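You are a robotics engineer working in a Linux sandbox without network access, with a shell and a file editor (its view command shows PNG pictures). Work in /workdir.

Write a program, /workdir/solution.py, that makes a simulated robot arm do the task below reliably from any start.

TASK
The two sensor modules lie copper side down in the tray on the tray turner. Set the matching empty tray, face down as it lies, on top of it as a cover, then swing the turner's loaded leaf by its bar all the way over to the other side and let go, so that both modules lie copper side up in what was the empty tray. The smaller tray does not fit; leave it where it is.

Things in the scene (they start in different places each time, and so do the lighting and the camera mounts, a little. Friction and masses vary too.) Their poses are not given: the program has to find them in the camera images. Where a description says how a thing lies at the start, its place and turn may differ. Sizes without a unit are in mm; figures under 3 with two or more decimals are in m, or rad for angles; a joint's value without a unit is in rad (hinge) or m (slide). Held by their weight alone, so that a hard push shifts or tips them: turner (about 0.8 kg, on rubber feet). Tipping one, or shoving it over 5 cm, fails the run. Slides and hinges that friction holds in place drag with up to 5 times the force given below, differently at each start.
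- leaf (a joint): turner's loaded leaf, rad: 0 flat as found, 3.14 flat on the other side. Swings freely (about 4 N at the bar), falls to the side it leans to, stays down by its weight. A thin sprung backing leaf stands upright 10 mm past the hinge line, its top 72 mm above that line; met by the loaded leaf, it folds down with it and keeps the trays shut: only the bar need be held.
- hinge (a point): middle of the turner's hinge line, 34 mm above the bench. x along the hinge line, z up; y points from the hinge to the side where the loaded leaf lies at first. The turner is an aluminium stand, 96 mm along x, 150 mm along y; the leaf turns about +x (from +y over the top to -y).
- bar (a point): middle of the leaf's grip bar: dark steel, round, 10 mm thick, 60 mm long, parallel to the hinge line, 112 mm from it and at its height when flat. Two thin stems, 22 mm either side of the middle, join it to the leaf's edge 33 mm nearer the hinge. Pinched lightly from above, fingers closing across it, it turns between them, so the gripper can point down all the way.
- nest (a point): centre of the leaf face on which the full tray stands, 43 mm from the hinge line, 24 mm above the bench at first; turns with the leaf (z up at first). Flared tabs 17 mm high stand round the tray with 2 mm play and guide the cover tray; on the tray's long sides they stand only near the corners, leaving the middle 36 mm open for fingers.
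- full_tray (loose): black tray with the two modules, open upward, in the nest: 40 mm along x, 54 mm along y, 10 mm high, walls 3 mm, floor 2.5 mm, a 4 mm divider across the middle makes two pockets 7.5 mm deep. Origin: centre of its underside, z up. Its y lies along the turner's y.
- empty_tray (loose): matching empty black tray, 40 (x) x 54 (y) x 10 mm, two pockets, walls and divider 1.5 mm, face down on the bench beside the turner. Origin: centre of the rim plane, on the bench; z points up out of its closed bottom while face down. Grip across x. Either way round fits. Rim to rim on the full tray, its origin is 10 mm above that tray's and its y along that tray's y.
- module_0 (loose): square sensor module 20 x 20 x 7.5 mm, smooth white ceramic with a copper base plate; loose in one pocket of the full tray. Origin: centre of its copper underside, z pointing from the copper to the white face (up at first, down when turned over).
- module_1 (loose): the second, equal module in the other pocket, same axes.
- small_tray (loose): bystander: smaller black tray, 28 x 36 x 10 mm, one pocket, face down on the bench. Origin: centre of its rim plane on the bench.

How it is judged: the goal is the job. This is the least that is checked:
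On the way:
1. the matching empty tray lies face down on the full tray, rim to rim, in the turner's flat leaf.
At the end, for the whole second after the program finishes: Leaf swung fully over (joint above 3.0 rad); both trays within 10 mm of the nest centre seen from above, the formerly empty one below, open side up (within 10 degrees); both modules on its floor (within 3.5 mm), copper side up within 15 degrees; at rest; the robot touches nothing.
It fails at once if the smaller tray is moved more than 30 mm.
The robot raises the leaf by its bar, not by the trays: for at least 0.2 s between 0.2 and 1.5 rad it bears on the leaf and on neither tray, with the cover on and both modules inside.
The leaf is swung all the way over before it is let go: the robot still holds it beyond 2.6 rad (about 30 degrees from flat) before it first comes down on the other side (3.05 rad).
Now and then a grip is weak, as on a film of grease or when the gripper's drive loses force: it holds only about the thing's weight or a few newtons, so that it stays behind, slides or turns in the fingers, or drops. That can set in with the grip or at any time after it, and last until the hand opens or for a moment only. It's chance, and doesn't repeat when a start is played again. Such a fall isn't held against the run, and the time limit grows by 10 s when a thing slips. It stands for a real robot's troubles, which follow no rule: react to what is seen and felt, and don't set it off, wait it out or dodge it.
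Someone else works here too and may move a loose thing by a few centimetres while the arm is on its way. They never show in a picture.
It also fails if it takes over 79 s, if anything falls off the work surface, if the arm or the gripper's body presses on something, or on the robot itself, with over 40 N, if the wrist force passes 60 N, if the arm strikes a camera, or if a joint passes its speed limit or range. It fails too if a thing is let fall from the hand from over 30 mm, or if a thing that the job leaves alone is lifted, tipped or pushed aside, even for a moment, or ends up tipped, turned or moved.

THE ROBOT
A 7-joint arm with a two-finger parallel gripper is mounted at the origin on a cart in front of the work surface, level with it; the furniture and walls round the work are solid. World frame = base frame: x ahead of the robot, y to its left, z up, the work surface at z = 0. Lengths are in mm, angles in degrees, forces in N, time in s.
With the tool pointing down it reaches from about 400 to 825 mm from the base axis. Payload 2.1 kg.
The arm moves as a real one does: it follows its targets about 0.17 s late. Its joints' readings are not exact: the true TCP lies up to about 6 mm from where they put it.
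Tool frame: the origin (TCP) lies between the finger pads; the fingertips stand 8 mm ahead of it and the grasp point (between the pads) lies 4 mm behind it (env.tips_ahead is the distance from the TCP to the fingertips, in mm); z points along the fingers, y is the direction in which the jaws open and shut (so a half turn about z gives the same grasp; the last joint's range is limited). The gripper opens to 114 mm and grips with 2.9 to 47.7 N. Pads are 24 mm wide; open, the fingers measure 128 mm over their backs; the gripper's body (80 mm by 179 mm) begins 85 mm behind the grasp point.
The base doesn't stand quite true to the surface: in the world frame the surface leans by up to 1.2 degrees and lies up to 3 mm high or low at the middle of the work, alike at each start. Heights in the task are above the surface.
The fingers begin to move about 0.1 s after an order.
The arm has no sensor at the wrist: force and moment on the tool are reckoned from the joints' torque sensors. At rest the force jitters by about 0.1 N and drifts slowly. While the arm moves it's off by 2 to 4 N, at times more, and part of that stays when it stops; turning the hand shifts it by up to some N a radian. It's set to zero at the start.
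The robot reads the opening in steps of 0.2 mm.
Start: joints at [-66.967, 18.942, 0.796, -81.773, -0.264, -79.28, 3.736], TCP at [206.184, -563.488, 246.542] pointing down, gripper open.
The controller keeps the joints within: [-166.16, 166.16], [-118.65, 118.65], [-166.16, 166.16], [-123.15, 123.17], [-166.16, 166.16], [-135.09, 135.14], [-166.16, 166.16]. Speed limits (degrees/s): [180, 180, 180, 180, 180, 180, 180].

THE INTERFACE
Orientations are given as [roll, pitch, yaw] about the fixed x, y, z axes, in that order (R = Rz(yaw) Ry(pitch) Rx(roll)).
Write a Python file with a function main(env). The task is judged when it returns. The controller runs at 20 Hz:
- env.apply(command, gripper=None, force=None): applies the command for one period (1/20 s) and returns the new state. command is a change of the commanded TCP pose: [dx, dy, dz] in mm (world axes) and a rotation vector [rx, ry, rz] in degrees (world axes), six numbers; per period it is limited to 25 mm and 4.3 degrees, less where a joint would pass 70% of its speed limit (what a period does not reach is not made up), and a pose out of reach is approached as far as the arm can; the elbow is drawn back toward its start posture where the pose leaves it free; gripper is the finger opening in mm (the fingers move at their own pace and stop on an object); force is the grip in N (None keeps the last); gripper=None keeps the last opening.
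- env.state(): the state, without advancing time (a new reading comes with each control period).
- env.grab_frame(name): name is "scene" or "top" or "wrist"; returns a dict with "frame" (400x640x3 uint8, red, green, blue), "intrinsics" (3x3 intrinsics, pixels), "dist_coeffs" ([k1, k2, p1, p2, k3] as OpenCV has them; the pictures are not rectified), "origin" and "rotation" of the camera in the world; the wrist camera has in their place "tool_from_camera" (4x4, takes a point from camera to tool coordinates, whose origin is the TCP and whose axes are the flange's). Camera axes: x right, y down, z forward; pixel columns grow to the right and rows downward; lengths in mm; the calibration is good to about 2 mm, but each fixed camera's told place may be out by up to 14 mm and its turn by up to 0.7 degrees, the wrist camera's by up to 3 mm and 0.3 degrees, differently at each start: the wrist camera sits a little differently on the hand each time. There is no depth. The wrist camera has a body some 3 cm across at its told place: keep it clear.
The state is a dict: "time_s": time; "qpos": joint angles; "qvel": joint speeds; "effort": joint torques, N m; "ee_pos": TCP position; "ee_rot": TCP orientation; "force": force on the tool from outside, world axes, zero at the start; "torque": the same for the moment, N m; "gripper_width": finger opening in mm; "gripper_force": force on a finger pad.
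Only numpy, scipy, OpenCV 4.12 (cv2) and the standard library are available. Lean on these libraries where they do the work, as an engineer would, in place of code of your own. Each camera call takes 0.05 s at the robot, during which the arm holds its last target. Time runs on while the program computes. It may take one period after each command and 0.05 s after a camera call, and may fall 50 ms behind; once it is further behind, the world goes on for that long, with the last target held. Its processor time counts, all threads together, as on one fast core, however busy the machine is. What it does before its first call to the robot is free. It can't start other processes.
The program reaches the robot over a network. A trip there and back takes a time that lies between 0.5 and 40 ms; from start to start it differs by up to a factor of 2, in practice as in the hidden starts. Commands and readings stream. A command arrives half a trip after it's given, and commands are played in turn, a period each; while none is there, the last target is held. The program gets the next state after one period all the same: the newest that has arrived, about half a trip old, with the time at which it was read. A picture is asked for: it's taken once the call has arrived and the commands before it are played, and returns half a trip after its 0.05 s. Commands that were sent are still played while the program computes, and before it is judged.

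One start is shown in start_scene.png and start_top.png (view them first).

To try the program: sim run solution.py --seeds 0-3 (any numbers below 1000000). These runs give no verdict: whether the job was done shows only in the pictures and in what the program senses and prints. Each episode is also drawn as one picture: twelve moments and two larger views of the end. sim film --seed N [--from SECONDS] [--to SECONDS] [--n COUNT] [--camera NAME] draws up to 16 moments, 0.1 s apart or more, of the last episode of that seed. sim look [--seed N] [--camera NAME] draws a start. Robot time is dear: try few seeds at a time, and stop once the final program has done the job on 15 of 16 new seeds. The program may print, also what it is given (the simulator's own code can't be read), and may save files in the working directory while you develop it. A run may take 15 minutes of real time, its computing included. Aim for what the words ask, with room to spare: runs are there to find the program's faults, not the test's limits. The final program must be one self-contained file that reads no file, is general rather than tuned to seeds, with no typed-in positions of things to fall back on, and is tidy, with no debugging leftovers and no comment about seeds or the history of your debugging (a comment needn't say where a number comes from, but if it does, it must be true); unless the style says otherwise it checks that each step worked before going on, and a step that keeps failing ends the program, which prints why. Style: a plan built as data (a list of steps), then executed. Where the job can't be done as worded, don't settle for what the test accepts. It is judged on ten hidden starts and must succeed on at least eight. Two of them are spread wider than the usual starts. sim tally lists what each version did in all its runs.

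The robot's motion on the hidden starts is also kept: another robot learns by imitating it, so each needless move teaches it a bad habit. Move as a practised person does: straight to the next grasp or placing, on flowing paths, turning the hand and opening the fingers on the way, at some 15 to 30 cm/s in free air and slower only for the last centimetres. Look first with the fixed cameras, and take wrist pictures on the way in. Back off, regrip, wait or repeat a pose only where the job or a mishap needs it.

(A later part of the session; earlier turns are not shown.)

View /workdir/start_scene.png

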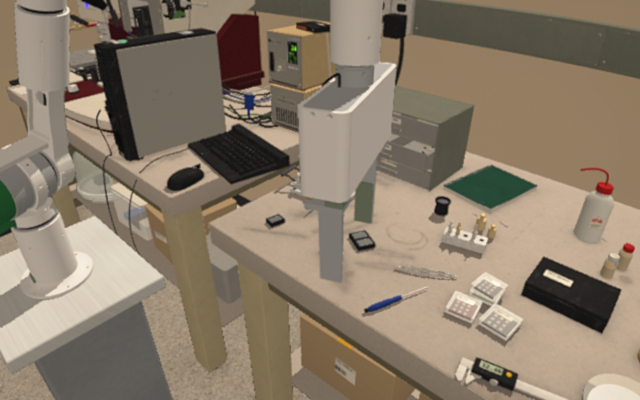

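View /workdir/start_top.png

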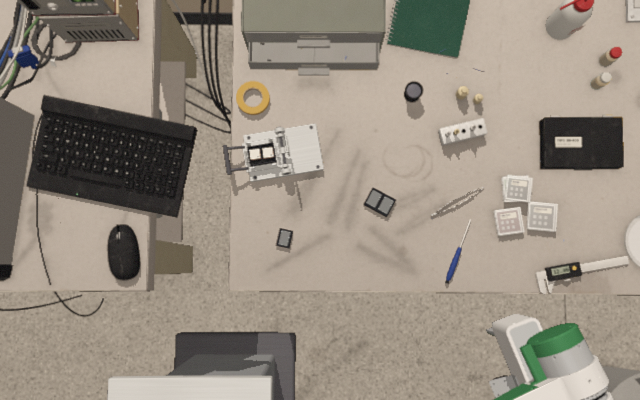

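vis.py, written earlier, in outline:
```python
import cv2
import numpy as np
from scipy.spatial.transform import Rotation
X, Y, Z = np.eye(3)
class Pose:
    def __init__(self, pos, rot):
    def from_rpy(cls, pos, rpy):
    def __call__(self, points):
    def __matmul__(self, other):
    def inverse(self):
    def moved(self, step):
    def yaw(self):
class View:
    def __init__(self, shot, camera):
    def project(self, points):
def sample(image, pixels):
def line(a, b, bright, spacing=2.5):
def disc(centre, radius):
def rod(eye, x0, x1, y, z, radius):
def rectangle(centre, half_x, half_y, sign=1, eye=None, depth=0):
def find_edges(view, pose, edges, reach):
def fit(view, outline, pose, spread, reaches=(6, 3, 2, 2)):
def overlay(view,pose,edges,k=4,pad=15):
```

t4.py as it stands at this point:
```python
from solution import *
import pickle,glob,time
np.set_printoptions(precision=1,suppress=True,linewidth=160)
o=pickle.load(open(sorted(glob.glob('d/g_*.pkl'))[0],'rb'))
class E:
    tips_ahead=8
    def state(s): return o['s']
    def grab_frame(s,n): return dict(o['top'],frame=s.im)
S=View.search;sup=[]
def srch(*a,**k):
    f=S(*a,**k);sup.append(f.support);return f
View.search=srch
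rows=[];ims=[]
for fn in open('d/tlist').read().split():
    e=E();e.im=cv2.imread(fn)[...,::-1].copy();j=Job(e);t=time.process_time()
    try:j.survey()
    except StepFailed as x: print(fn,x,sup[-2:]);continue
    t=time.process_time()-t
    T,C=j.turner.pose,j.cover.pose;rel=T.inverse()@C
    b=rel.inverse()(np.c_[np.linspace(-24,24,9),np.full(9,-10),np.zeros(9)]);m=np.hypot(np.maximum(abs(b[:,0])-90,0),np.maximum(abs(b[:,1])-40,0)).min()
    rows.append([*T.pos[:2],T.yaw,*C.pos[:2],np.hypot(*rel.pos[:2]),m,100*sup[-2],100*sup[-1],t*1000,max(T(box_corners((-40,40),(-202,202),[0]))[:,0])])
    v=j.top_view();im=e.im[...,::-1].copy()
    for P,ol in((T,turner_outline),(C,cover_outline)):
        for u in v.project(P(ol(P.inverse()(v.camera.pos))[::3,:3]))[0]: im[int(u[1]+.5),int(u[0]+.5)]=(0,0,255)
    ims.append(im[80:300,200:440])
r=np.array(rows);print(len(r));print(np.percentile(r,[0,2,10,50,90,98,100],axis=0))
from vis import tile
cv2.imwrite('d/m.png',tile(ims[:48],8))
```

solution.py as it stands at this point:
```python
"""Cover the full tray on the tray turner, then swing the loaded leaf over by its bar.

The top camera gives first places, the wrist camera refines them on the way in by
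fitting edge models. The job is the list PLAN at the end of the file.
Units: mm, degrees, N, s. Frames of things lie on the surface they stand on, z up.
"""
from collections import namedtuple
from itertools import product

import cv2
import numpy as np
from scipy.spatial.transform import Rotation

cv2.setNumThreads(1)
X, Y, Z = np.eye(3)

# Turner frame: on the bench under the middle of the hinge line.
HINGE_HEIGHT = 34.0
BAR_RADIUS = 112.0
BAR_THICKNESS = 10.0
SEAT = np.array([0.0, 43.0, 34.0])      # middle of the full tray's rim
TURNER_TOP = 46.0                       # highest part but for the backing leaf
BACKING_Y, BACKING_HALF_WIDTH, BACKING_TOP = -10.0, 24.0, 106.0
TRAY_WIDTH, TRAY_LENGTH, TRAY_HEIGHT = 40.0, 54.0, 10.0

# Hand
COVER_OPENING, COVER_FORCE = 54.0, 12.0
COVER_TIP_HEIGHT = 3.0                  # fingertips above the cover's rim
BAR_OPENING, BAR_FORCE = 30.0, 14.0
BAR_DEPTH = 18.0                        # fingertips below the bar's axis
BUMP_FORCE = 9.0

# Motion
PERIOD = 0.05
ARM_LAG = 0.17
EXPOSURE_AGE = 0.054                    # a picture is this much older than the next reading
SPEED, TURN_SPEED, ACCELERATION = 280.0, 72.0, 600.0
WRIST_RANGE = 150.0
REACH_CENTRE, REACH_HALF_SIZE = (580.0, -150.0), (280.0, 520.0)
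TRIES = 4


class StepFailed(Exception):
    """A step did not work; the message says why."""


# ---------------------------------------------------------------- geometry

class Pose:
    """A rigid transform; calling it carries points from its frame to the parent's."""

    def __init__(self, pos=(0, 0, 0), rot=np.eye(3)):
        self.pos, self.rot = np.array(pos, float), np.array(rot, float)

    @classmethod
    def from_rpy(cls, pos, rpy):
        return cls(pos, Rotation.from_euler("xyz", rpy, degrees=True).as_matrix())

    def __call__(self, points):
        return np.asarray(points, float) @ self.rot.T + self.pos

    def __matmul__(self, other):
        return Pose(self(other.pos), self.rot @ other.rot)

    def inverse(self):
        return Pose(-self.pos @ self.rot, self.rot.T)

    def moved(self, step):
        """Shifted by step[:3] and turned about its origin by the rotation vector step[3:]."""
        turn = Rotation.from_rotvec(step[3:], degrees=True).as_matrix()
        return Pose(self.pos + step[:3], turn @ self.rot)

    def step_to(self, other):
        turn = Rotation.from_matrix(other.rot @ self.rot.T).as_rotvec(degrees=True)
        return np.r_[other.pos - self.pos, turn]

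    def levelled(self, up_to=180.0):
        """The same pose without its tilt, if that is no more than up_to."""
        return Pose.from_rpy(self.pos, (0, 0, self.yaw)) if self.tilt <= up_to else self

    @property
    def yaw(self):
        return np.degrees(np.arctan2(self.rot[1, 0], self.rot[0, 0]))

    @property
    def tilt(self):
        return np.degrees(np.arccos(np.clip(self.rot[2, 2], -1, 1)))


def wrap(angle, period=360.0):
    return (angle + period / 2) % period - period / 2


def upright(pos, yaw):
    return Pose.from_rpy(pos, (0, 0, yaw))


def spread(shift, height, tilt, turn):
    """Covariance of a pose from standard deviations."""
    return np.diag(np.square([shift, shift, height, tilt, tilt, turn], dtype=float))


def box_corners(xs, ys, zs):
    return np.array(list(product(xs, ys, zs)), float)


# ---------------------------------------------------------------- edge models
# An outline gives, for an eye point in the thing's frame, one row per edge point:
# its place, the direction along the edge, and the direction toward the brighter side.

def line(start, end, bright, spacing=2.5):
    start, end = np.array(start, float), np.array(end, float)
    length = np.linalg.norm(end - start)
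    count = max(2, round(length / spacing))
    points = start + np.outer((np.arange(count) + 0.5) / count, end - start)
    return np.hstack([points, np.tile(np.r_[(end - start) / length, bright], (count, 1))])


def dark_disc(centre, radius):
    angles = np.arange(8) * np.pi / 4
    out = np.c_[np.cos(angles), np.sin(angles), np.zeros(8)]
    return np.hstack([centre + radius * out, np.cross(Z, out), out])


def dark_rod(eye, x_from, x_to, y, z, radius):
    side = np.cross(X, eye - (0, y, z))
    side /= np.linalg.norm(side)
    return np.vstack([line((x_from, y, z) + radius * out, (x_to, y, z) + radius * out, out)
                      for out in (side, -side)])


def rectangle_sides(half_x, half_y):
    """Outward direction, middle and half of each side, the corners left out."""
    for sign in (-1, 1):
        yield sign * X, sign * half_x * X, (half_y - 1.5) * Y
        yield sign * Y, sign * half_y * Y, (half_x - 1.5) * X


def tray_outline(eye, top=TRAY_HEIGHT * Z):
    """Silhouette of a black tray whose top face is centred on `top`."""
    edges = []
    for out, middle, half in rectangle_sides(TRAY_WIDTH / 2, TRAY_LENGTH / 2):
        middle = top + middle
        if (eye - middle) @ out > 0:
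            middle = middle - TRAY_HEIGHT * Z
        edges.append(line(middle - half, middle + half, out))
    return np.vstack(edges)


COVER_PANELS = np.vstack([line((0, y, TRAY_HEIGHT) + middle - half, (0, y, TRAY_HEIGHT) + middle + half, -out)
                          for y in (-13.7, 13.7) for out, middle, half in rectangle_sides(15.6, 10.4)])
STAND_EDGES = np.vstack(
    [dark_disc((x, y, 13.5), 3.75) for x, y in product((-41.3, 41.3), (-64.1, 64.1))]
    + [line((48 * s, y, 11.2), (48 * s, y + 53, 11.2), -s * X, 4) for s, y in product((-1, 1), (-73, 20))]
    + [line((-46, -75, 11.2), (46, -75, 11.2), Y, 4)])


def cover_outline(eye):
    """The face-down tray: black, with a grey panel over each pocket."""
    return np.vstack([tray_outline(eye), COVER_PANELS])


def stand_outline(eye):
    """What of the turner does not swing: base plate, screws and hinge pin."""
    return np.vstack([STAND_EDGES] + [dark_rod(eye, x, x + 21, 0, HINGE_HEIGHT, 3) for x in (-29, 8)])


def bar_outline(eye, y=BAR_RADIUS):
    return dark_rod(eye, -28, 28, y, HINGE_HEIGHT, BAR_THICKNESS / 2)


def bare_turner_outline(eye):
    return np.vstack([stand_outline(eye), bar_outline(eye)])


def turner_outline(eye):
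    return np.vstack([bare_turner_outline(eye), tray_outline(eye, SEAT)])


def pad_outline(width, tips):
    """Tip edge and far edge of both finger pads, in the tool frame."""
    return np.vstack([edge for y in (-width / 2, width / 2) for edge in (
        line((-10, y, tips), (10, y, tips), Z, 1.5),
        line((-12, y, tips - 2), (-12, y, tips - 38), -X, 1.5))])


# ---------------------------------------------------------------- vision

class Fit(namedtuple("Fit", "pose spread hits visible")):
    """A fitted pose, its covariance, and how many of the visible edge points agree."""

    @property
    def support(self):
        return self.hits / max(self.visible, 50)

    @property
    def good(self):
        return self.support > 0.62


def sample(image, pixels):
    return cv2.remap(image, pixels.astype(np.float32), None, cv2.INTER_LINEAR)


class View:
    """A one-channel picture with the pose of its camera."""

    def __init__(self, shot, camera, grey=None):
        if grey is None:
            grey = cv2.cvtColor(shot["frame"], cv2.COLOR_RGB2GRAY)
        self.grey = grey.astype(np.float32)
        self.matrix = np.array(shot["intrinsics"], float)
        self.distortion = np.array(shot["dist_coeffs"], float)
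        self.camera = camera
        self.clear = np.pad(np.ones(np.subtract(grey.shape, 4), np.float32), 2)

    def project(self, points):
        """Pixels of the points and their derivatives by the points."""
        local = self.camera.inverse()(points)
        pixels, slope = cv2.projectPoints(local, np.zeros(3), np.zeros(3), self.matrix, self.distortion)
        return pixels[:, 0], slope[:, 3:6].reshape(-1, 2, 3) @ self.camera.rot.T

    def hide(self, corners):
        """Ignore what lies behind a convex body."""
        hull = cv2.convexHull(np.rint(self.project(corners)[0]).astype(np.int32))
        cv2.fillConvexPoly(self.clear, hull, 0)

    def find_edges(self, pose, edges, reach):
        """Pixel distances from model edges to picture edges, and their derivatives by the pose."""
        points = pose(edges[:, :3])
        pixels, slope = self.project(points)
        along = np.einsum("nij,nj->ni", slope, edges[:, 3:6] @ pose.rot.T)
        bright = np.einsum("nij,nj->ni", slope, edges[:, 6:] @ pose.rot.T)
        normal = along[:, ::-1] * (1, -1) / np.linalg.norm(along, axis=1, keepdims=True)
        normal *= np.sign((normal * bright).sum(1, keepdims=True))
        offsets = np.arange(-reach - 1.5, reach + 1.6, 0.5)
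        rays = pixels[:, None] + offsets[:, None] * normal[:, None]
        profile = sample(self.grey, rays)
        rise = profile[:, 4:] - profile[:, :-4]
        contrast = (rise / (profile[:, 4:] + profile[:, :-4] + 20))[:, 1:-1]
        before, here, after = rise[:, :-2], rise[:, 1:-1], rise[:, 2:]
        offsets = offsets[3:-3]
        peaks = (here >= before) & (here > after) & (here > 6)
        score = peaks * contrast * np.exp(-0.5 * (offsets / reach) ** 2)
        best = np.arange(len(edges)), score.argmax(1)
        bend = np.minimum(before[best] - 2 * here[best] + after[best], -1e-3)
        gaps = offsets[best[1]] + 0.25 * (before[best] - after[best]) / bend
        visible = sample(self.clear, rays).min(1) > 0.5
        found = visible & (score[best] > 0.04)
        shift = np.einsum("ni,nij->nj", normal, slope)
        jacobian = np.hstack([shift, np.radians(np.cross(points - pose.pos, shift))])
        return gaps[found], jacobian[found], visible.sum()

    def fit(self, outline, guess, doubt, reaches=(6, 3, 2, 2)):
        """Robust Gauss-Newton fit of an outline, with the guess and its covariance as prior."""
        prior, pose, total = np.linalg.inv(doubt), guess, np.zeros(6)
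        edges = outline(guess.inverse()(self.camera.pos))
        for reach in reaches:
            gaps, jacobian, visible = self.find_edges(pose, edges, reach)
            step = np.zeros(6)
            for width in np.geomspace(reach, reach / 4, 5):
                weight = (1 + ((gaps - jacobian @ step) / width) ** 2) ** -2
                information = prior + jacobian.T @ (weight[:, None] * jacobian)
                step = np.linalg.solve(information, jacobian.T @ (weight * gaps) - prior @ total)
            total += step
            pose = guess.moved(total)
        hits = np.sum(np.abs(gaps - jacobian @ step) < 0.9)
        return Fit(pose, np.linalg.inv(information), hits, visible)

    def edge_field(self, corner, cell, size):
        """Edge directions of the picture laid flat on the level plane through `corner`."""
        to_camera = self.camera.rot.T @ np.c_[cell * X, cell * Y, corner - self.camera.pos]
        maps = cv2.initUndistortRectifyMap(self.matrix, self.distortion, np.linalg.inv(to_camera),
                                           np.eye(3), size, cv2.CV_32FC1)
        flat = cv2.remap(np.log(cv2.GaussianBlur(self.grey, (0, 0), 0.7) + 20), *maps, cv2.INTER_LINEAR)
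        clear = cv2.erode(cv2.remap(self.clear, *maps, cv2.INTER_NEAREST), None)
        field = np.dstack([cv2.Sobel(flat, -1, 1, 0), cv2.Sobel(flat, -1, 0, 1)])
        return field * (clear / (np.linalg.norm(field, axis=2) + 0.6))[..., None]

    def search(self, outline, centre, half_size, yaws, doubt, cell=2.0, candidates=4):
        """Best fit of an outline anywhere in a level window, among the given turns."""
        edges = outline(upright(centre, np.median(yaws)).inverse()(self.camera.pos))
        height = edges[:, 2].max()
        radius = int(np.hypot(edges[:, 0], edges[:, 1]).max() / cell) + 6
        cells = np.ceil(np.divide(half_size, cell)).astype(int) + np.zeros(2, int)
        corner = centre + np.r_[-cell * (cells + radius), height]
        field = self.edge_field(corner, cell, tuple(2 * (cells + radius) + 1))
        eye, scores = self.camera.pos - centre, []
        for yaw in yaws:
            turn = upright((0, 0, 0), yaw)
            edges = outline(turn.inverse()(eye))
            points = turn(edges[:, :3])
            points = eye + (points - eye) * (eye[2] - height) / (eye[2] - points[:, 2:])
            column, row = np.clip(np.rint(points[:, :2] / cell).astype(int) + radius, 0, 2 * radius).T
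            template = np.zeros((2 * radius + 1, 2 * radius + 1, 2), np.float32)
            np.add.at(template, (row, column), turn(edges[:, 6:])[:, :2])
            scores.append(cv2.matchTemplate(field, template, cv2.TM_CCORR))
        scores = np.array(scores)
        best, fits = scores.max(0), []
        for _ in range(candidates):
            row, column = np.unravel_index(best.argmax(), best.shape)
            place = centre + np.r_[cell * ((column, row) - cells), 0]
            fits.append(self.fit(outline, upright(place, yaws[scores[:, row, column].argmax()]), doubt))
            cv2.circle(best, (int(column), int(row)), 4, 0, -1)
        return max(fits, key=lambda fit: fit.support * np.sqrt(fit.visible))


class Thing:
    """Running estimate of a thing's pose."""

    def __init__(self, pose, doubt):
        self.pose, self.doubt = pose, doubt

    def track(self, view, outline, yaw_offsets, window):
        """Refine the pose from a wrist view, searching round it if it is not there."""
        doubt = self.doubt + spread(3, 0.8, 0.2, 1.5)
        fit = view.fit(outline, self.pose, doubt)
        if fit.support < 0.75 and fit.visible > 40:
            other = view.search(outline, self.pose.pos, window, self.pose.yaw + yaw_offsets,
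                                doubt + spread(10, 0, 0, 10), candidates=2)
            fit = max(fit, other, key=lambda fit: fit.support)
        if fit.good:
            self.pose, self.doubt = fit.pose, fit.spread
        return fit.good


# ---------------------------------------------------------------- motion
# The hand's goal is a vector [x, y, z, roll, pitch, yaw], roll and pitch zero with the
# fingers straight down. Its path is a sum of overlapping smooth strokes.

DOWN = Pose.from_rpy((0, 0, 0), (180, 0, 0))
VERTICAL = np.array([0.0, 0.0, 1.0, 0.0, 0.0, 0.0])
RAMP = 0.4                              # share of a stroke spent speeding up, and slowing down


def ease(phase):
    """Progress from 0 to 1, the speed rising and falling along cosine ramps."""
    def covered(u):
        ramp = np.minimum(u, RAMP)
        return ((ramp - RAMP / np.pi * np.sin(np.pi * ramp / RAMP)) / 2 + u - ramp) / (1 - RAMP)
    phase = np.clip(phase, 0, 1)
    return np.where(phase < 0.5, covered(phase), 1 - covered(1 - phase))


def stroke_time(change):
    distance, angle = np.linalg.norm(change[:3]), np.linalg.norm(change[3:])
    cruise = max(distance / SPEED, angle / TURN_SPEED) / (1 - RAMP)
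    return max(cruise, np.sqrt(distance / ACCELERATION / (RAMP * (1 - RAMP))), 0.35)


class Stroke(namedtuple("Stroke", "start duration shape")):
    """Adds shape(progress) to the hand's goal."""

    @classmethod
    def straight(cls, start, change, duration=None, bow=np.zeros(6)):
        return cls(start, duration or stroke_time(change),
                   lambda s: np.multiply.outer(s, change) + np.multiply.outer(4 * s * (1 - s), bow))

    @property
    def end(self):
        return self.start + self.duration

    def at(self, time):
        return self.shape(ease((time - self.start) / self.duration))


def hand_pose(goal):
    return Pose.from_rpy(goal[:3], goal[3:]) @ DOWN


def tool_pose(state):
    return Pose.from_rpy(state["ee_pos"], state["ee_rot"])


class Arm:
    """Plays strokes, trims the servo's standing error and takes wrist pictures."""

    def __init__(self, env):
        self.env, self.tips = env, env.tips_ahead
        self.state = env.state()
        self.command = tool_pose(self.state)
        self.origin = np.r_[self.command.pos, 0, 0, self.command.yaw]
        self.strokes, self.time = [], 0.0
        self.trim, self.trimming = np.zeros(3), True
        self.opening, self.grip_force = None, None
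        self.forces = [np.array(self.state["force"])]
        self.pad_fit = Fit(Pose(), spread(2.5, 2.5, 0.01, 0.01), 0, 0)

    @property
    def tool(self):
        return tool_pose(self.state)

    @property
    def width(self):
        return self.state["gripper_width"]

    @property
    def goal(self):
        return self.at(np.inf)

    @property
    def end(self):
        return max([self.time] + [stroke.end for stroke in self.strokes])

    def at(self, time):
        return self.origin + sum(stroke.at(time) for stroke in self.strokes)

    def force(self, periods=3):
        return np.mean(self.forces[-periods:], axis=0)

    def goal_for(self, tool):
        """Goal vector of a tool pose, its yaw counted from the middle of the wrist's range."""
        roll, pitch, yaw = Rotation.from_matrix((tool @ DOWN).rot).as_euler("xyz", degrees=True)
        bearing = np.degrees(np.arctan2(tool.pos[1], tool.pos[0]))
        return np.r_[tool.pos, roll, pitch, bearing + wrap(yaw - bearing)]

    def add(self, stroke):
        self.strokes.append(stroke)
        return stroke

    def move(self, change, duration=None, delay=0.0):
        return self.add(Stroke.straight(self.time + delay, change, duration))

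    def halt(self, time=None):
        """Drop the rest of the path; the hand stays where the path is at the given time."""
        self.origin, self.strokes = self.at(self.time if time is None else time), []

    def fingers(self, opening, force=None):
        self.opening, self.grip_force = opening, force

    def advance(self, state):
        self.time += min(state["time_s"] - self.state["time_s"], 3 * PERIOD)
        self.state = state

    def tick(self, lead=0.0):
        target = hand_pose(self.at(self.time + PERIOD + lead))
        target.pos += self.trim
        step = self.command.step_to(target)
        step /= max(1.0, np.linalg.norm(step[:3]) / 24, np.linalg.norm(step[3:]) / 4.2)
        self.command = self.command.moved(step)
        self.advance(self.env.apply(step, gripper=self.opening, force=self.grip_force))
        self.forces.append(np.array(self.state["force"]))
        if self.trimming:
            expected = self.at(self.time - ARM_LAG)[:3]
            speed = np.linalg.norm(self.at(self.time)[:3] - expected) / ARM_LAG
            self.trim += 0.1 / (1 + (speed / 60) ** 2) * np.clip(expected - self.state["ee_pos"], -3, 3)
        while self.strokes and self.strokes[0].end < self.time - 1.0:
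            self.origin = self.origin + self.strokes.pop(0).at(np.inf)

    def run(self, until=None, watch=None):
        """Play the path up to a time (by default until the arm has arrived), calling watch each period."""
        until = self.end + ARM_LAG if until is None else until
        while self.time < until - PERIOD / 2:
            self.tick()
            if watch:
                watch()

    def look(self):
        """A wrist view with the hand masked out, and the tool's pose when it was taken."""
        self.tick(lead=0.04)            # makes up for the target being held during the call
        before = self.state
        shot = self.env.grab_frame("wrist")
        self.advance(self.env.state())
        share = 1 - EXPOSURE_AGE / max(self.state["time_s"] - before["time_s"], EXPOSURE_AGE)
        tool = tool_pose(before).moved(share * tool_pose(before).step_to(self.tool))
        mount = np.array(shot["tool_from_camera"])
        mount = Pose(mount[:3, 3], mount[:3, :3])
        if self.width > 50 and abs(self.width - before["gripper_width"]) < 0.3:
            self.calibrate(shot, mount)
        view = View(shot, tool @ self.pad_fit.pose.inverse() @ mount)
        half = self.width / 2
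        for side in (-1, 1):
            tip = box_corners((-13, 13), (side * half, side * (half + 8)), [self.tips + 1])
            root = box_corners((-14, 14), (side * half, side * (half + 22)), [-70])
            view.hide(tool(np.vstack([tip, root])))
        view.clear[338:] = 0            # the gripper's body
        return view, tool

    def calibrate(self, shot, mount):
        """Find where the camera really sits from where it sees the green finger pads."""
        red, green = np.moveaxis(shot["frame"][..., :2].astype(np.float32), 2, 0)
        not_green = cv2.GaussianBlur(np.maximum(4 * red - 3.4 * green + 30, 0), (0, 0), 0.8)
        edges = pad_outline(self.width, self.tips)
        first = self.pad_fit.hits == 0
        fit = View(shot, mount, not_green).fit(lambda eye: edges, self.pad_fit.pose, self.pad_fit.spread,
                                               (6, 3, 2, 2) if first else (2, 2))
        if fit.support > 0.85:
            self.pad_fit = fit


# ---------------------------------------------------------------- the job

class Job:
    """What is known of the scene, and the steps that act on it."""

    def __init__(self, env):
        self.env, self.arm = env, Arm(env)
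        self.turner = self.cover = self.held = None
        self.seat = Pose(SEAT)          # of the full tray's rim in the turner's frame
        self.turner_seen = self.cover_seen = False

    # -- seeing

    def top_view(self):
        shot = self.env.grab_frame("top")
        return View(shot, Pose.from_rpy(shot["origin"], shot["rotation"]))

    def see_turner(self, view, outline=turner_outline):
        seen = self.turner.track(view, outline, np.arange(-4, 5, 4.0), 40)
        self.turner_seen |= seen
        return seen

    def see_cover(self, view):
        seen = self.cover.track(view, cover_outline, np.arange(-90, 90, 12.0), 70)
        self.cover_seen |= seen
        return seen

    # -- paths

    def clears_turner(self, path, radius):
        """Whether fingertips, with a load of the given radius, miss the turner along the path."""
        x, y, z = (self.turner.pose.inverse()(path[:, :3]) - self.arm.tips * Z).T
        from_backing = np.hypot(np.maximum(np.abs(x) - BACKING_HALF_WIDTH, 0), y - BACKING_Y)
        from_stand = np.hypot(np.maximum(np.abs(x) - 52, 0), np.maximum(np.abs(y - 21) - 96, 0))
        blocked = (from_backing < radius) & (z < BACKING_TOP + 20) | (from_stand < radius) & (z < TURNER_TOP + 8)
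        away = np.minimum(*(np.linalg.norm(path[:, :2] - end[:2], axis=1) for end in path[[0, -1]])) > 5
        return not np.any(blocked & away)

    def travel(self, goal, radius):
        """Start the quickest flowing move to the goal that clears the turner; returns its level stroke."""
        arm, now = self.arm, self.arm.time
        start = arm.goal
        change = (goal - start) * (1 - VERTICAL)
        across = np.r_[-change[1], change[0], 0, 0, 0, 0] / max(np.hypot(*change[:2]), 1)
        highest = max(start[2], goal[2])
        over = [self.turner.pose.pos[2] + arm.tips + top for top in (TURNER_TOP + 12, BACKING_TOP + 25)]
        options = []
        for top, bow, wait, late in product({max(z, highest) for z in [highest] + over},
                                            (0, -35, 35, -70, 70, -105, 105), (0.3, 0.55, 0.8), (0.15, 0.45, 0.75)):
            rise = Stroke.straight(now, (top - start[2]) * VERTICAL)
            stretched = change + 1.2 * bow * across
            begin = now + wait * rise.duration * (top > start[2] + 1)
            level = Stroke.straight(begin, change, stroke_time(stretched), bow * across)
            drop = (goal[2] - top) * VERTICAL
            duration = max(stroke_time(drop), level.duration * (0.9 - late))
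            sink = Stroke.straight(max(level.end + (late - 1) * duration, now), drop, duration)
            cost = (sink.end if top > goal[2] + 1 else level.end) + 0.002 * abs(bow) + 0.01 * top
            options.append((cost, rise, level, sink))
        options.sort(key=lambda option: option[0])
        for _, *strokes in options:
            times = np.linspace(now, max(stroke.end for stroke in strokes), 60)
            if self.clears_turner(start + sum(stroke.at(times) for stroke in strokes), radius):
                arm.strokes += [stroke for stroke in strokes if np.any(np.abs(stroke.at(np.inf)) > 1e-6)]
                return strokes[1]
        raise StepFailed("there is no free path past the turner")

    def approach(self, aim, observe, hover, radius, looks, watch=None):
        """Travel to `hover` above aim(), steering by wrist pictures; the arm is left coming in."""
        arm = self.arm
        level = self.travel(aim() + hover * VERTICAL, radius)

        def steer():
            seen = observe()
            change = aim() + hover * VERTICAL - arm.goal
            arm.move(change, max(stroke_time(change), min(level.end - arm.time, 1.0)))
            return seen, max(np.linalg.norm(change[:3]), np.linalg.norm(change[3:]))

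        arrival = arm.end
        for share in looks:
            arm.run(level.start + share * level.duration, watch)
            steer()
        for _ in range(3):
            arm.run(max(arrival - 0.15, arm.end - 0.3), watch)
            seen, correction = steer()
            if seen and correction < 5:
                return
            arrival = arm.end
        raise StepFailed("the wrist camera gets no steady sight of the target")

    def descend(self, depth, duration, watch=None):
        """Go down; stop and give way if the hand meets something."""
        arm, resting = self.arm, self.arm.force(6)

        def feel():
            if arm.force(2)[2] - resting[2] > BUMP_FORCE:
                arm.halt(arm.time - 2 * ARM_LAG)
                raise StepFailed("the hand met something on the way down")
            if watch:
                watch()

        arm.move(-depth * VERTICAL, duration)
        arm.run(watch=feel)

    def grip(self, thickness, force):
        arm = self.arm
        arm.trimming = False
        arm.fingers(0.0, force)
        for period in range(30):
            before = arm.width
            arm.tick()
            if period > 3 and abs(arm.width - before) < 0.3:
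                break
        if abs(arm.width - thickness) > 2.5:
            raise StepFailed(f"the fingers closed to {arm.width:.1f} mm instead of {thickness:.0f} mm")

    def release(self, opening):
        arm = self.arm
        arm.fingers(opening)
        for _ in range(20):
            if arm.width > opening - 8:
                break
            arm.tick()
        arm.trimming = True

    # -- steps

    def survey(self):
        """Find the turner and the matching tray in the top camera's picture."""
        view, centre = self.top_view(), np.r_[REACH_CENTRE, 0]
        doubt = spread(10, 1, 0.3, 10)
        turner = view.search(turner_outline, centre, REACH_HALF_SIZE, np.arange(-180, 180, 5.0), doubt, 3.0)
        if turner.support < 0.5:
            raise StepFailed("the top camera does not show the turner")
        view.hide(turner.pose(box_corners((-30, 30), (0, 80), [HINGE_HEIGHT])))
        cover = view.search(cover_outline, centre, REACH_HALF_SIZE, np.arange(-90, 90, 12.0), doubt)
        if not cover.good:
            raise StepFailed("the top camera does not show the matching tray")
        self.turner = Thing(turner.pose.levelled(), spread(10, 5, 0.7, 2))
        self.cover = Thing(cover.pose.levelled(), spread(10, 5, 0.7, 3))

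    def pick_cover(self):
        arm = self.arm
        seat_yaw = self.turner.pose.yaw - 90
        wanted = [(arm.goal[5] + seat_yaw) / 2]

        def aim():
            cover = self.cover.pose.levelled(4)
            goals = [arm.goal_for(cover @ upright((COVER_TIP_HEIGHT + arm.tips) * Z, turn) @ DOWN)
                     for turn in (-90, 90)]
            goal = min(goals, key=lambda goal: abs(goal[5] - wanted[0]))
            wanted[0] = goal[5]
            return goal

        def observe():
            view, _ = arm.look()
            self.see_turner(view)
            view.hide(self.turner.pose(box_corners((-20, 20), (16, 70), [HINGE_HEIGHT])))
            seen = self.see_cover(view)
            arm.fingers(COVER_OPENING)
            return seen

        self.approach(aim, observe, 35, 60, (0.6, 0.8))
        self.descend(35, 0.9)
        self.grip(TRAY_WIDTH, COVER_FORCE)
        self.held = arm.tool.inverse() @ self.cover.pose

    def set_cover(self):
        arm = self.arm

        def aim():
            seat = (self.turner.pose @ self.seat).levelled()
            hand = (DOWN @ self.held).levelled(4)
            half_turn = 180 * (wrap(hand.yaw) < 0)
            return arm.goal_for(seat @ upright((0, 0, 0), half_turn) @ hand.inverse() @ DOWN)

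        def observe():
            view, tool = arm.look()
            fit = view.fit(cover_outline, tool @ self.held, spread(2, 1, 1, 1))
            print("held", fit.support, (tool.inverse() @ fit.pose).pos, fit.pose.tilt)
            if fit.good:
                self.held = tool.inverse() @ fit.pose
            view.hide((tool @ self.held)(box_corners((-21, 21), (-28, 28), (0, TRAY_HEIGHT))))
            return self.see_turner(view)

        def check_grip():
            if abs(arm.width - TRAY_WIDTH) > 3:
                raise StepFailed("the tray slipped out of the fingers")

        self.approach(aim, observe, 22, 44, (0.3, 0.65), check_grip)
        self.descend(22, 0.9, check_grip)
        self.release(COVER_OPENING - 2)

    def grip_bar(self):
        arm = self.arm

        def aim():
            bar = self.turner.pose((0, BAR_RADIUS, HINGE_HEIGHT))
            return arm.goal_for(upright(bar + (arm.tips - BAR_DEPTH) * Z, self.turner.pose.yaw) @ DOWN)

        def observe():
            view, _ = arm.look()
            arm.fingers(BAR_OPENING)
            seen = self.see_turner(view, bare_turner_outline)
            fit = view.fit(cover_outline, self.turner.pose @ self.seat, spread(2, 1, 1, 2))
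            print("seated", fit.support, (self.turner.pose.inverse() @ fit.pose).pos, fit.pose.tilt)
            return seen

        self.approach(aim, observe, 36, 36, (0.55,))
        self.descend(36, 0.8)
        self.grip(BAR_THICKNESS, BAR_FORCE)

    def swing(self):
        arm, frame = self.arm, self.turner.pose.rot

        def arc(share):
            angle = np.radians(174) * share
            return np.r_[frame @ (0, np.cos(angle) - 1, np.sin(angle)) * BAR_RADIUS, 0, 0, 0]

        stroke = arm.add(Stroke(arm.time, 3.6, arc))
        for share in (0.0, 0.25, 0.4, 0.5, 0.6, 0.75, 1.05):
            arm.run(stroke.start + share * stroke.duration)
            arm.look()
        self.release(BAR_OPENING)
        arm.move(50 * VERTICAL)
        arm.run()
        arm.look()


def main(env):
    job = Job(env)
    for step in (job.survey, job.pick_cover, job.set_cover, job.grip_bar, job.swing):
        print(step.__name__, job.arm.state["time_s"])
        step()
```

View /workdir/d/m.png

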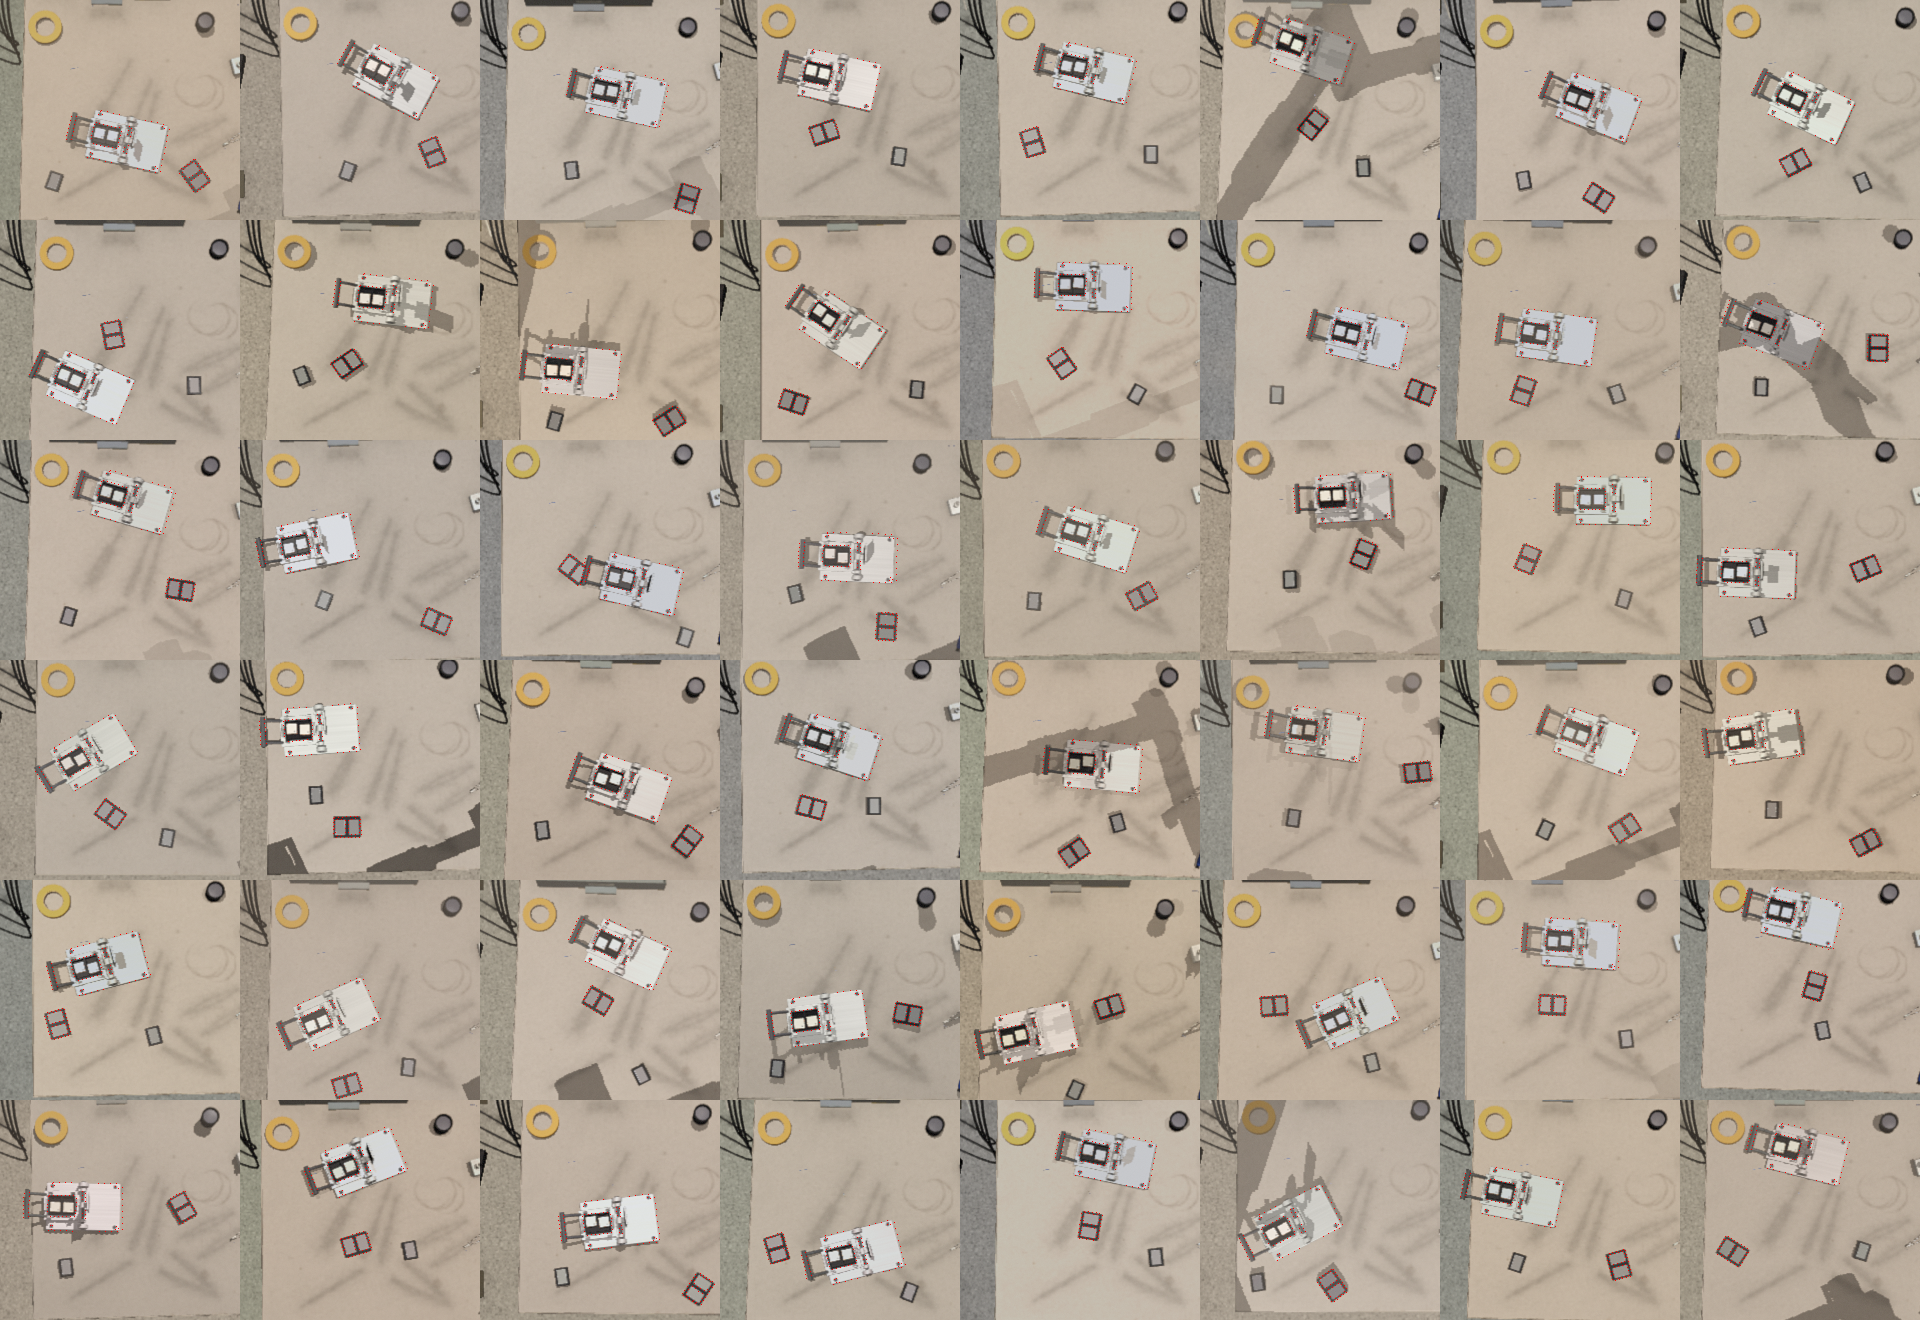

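```bash
cd /workdir; cat > t5.py <<'E'
from solution import *
import pickle,glob,time
from vis import tile
o=pickle.load(open(sorted(glob.glob('d/g_*.pkl'))[0],'rb'))['top']
ims=[];L=open('d/tlist').read().split();res=[]
for fn in L:
    im=cv2.imread(fn);v=View(dict(o,frame=im[...,::-1].copy()),Pose.from_rpy(o['origin'],o['rotation']))
    f=v.search(turner_outline,np.r_[REACH_CENTRE,0],REACH_HALF_SIZE,np.arange(-180,180,5.),spread(10,1,.3,10),3.)
    c=v.search(cover_outline,np.r_[REACH_CENTRE,0],REACH_HALF_SIZE,np.arange(-90,90,12.),spread(10,1,.3,10))
    u0=v.project(f.pose([[0,40,30]]))[0][0].astype(int)-75
    z=cv2.resize(im[u0[1]:u0[1]+150,u0[0]:u0[0]+150],None,fx=3.5,fy=3.5,interpolation=cv2.INTER_CUBIC)
    for u in v.project(f.pose(turner_outline(f.pose.inverse()(v.camera.pos))[:,:3]))[0]: cv2.circle(z,tuple(((u-u0+.5)*3.5).astype(int).tolist()),1,(0,0,255),-1)
    p=(f.pose.inverse()@c.pose).pos;d=np.hypot(max(abs(p[0])-30,0),p[1]-112)
    cv2.putText(z,'%d %.2f %.0f'%(100+L.index(fn),f.support,d),(5,25),0,.8,(255,0,0),2);res.append((f.support,d,z))
cv2.imwrite('d/m.png',tile([r[2] for r in sorted(res,key=lambda r:r[0])[:4]+sorted(res,key=lambda r:r[1])[:8]],4))
E
python3 t5.py
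```

View /workdir/d/m.png

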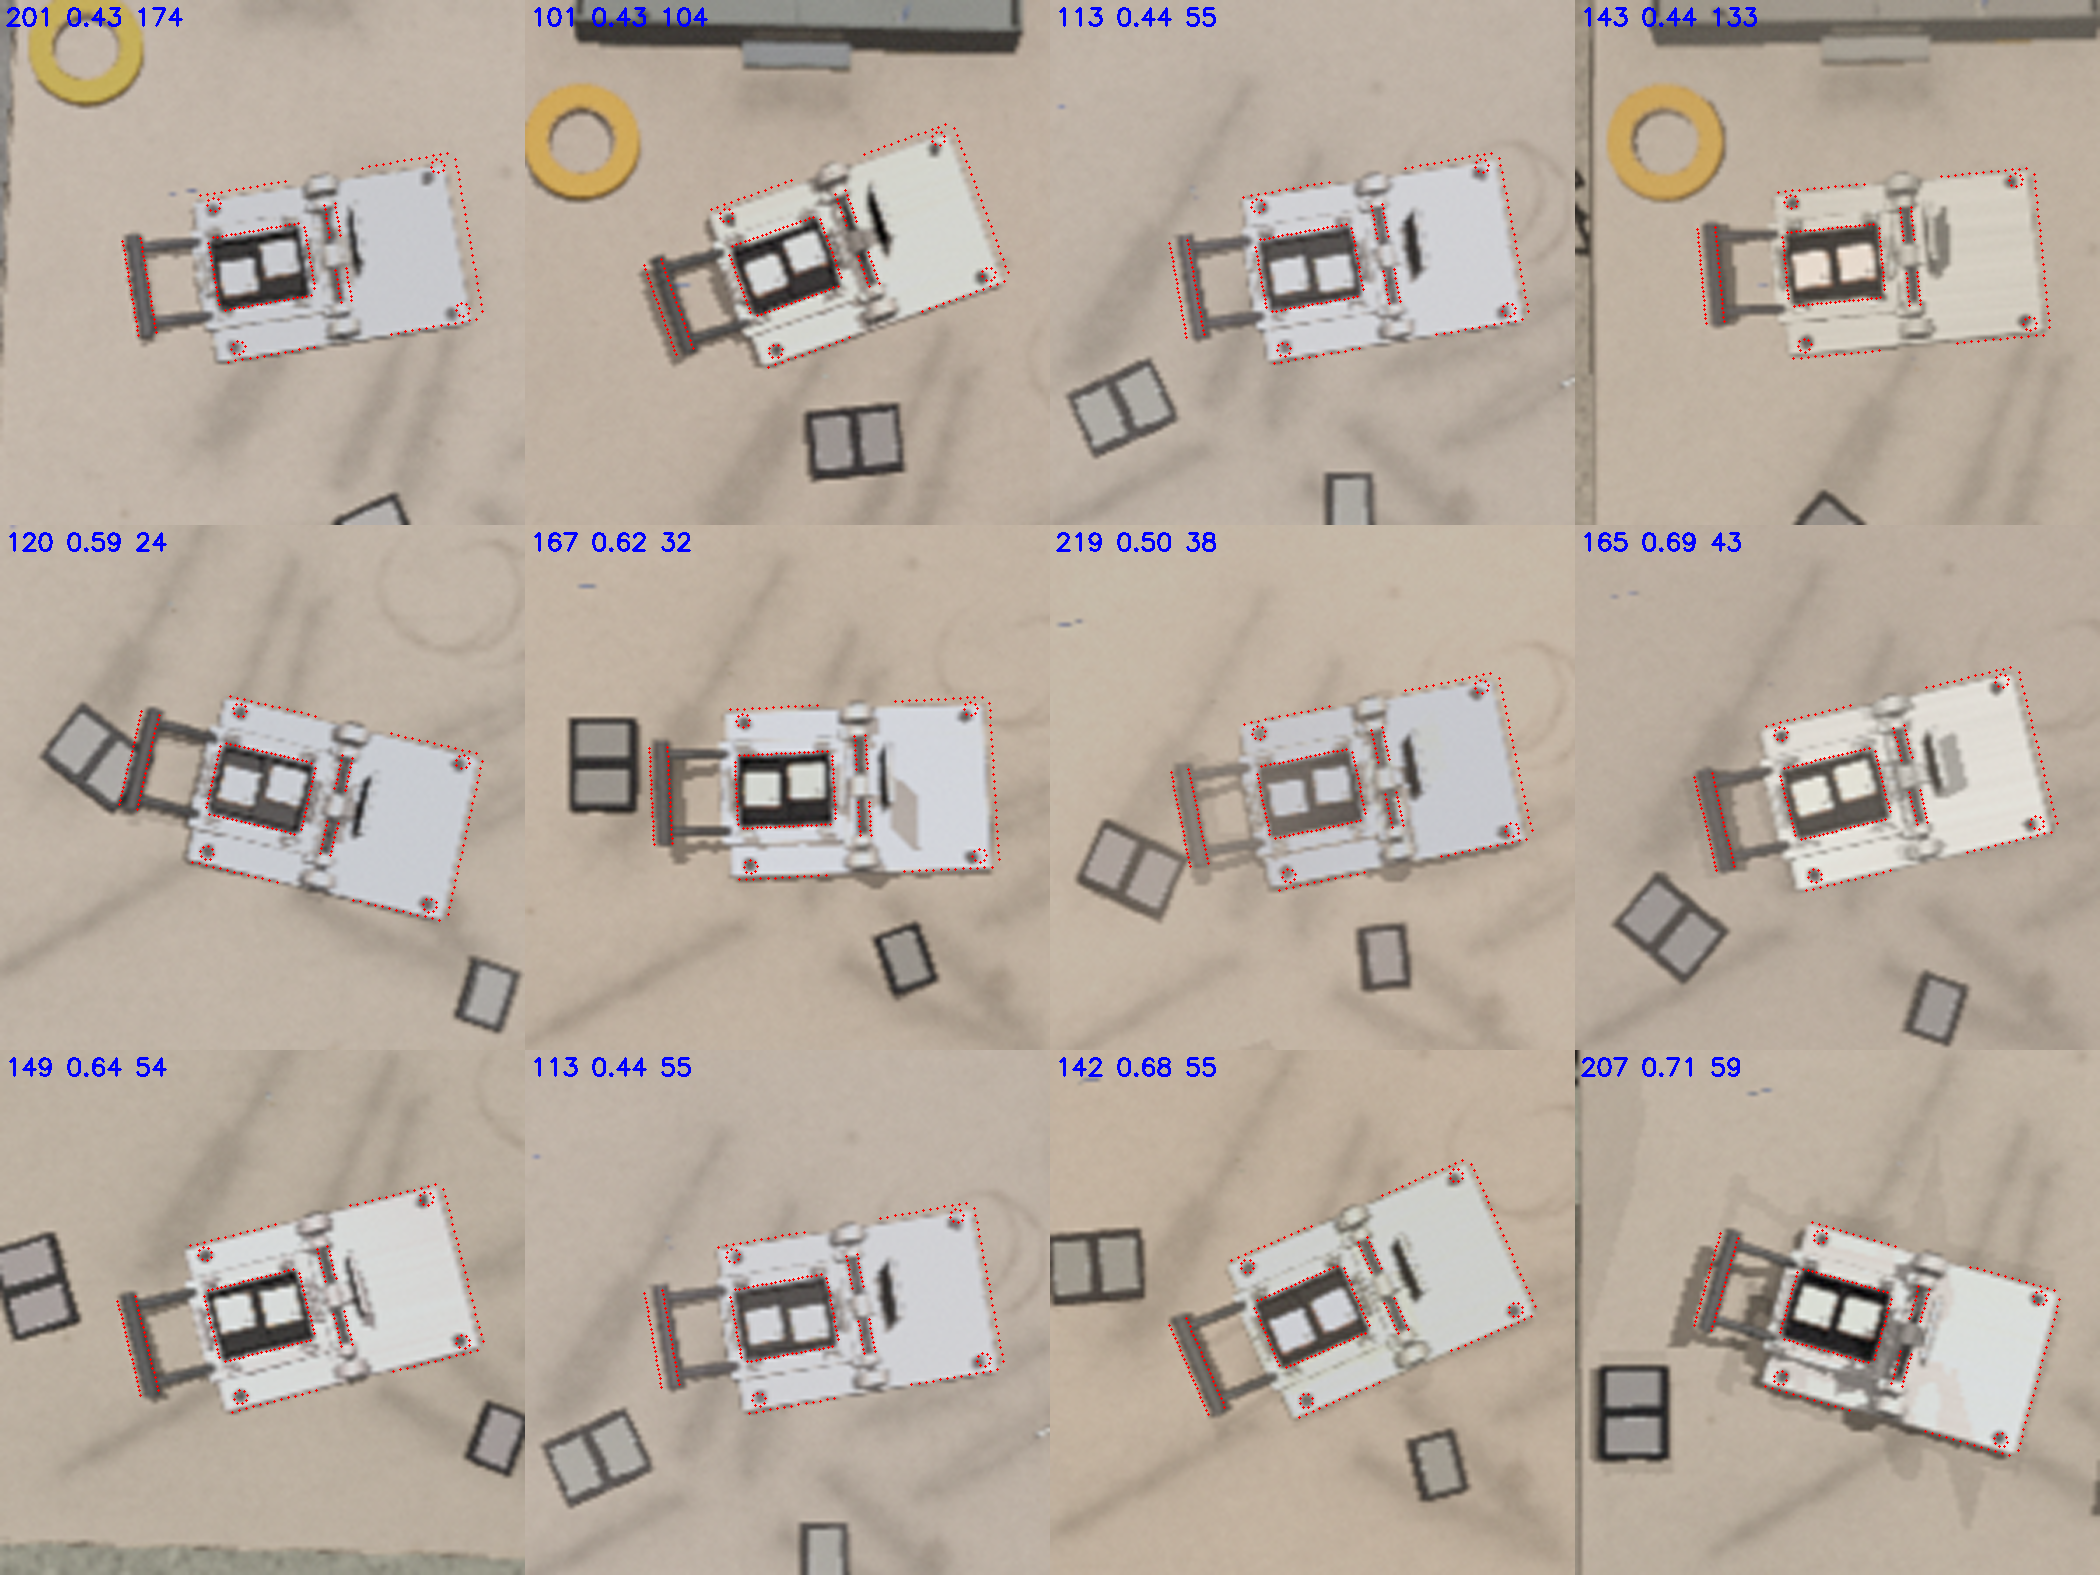

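```bash
cd /workdir; python3 - <<'E'
s=open('solution.py').read()
s=s.replace("doubt = spread(10, 1, 0.3, 10)\n        turner = view.search(turner_outline, centre, REACH_HALF_SIZE, np.arange(-180, 180, 5.0), doubt, 3.0)","doubt = spread(10, 20, 0.3, 10)\n        turner = view.search(turner_outline, centre, REACH_HALF_SIZE, np.arange(-180, 180, 6.0), doubt, 4.0)")
s=s.replace("""        self.turner = Thing(turner.pose.levelled(), spread(10, 5, 0.7, 2))
        self.cover = Thing(cover.pose.levelled(), spread(10, 5, 0.7, 3))
""","""        self.turner = Thing(view.on_bench(turner.pose), spread(10, 5, 0.7, 2))
        self.cover = Thing(view.on_bench(cover.pose), spread(10, 5, 0.7, 3))
""")
s=s.replace('''    def hide(self''','''    def on_bench(self, pose):
        """The pose slid along its line of sight to the bench and laid flat."""
        eye = self.camera.pos
        return upright(eye + (pose.pos - eye) * eye[2] / (eye[2] - pose.pos[2]), pose.yaw)

    def hide(self''')
open('solution.py','w').write(s)
E
python3 t4.py
cat > tail.py <<'E'


_main = main
def main(env):
    import pickle, traceback
    np.set_printoptions(precision=2, suppress=True, linewidth=170)
    rec = dict(states=[], pics=[], fits=[], jobs=[])
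    class W:
        tips_ahead = env.tips_ahead
        def state(s): return env.state()
        def apply(s, c, gripper=None, force=None):
            st = env.apply(c, gripper=gripper, force=force); a = rec['job'].arm
            rec['states'].append(dict(st, ref=a.at(a.time + PERIOD - ARM_LAG), trim=a.trim.copy(), cmd=np.array(c), g=gripper)); return st
        def grab_frame(s, n):
            f = env.grab_frame(n); rec['pics'].append((n, f, env.state())); return f
    init, fit = Job.__init__, View.fit
    def i2(s, e): rec['job'] = s; init(s, e)
    def f2(s, outline, *a, **k):
        r = fit(s, outline, *a, **k)
        e = outline(r.pose.inverse()(s.camera.pos))
        rec['fits'].append(dict(pic=len(rec['pics']) - 1, name=getattr(outline, '__name__', '?'), pos=r.pose.pos, rot=r.pose.rot, sup=r.support, vis=r.visible,
            cam=(s.camera.pos, s.camera.rot), P=r.pose(e[:, :3])))
        return r
    Job.__init__, View.fit = i2, f2
    try: _main(W())
    except Exception: traceback.print_exc(file=__import__('sys').stdout)
    j = rec.pop('job'); rec['pad'] = j.arm.pad_fit.pose.pos
    tag = '%d' % abs(sum(rec['pics'][0][1]['origin']) * 100)
    print('tag', tag, 'pad', rec['pad'])
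    pickle.dump(rec, open('/workdir/d/r_%s.pkl' % tag, 'wb'))
E
cat > go.sh <<'E'
cat solution.py tail.py > dev.py; sim run dev.py --seeds $1
E
cat > show.py <<'E'
import pickle,sys,cv2,numpy as np
from scipy.spatial.transform import Rotation as R
from vis import tile
np.set_printoptions(precision=1,suppress=True,linewidth=190,floatmode='fixed')
r=pickle.load(open(f'd/r_{sys.argv[1]}.pkl','rb'))
if len(sys.argv)>2:
    for s in r['states']:
        if float(sys.argv[2])<=s['time_s']<=float(sys.argv[3]) and round(s['time_s']*20-.3)%int((sys.argv+[1])[4])==0: print('%.2f'%s['time_s'],s['ee_pos'],'%.0f'%s['ee_rot'][2],'err',s['ee_pos']-s['ref'][:3],'F',s['force'],'w %.1f f %.1f'%(s['gripper_width'],s['gripper_force']))
else:
    ims=[]
    for i,(n,f,s) in enumerate(r['pics']):
        im=f['frame'][...,::-1].copy()
        for q in r['fits']:
            if q['pic']!=i or q['name']=='<lambda>' or (n=='top' and q['sup']<.6): continue
            print(i,'%.2f'%s['time_s'],q['name'],q['pos'],R.from_matrix(q['rot']).as_euler('xyz',degrees=True),'%.2f'%q['sup'],q['vis'],'tcp',s['ee_pos'])
            uv=cv2.projectPoints((q['P']-q['cam'][0])@q['cam'][1],np.zeros(3),np.zeros(3),np.array(f['intrinsics']),np.array(f['dist_coeffs']))[0][:,0]
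            for u in uv:
                if 0<u[0]<639 and 0<u[1]<399: im[int(u[1]+.5),int(u[0]+.5)]=(0,255,0) if q['sup']>.62 else (0,0,255)
        cv2.putText(im,'%d %.1f'%(i,s['time_s']),(5,390),0,.7,(0,255,255),2);ims.append(im)
    cv2.imwrite('d/m.png',tile(ims[1:],4))
E
bash go.sh 0
```

```text
120
[[ 395.1 -361.8  -37.8  319.9 -443.5  108.7    0.    77.5   88.   471.1  490. ]
 [ 424.1 -347.2  -29.   329.5 -435.7  109.4    0.7   82.5   90.2  485.3  505.1]
 [ 461.  -324.2  -21.1  351.7 -393.   123.3   25.    87.4   95.1  504.7  532.1]
 [ 542.8 -253.7   -4.4  428.3 -249.8  162.8   77.4   92.9  100.   545.2  625. ]
 [ 604.4 -174.7   14.7  492.7 -124.2  234.   142.6   98.   100.   591.8  696.8]
 [ 624.6 -157.5   27.6  506.6 -105.7  281.8  179.2   98.7  100.   612.5  727.8]
 [ 652.7 -140.3   31.4  514.6  -97.   292.7  230.3   99.2  100.   626.3  740.3]]
seed 0: ran (6.22 s, 0.57 s of it while the program computed)
  peaks (forces smoothed over 0.04 s; joint_speed as a share of its limit): {'wrist_N': 24.83, 'joint_speed': 0.4}
  printed:
    survey 0.0
    pick_cover 0.0
    Traceback (most recent call last):
      File "/workdir/dev.py", line 753, in main
        try: _main(W())
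             ~~~~~^^^^^
      File "/workdir/dev.py", line 728, in main
        step()
        ~~~~^^
      File "/workdir/dev.py", line 658, in pick_cover
        self.descend(35, 0.9)
        ~~~~~~~~~~~~^^^^^^^^^
      File "/workdir/dev.py", line 597, in descend
        arm.run(watch=feel)
        ~~~~~~~^^^^^^^^^^^^
      File "/workdir/dev.py", line 461, in run
        watch()
        ~~~~~^^
      File "/workdir/dev.py", line 592, in feel
        raise StepFailed("the hand met something on the way down")
    program.StepFailed: the hand met something on the way down
    tag 150498 pad [-0.75 -0.47 -2.68]
seed 0 drawn, picture: /workdir/pics/film_4_0.png
1 run
```

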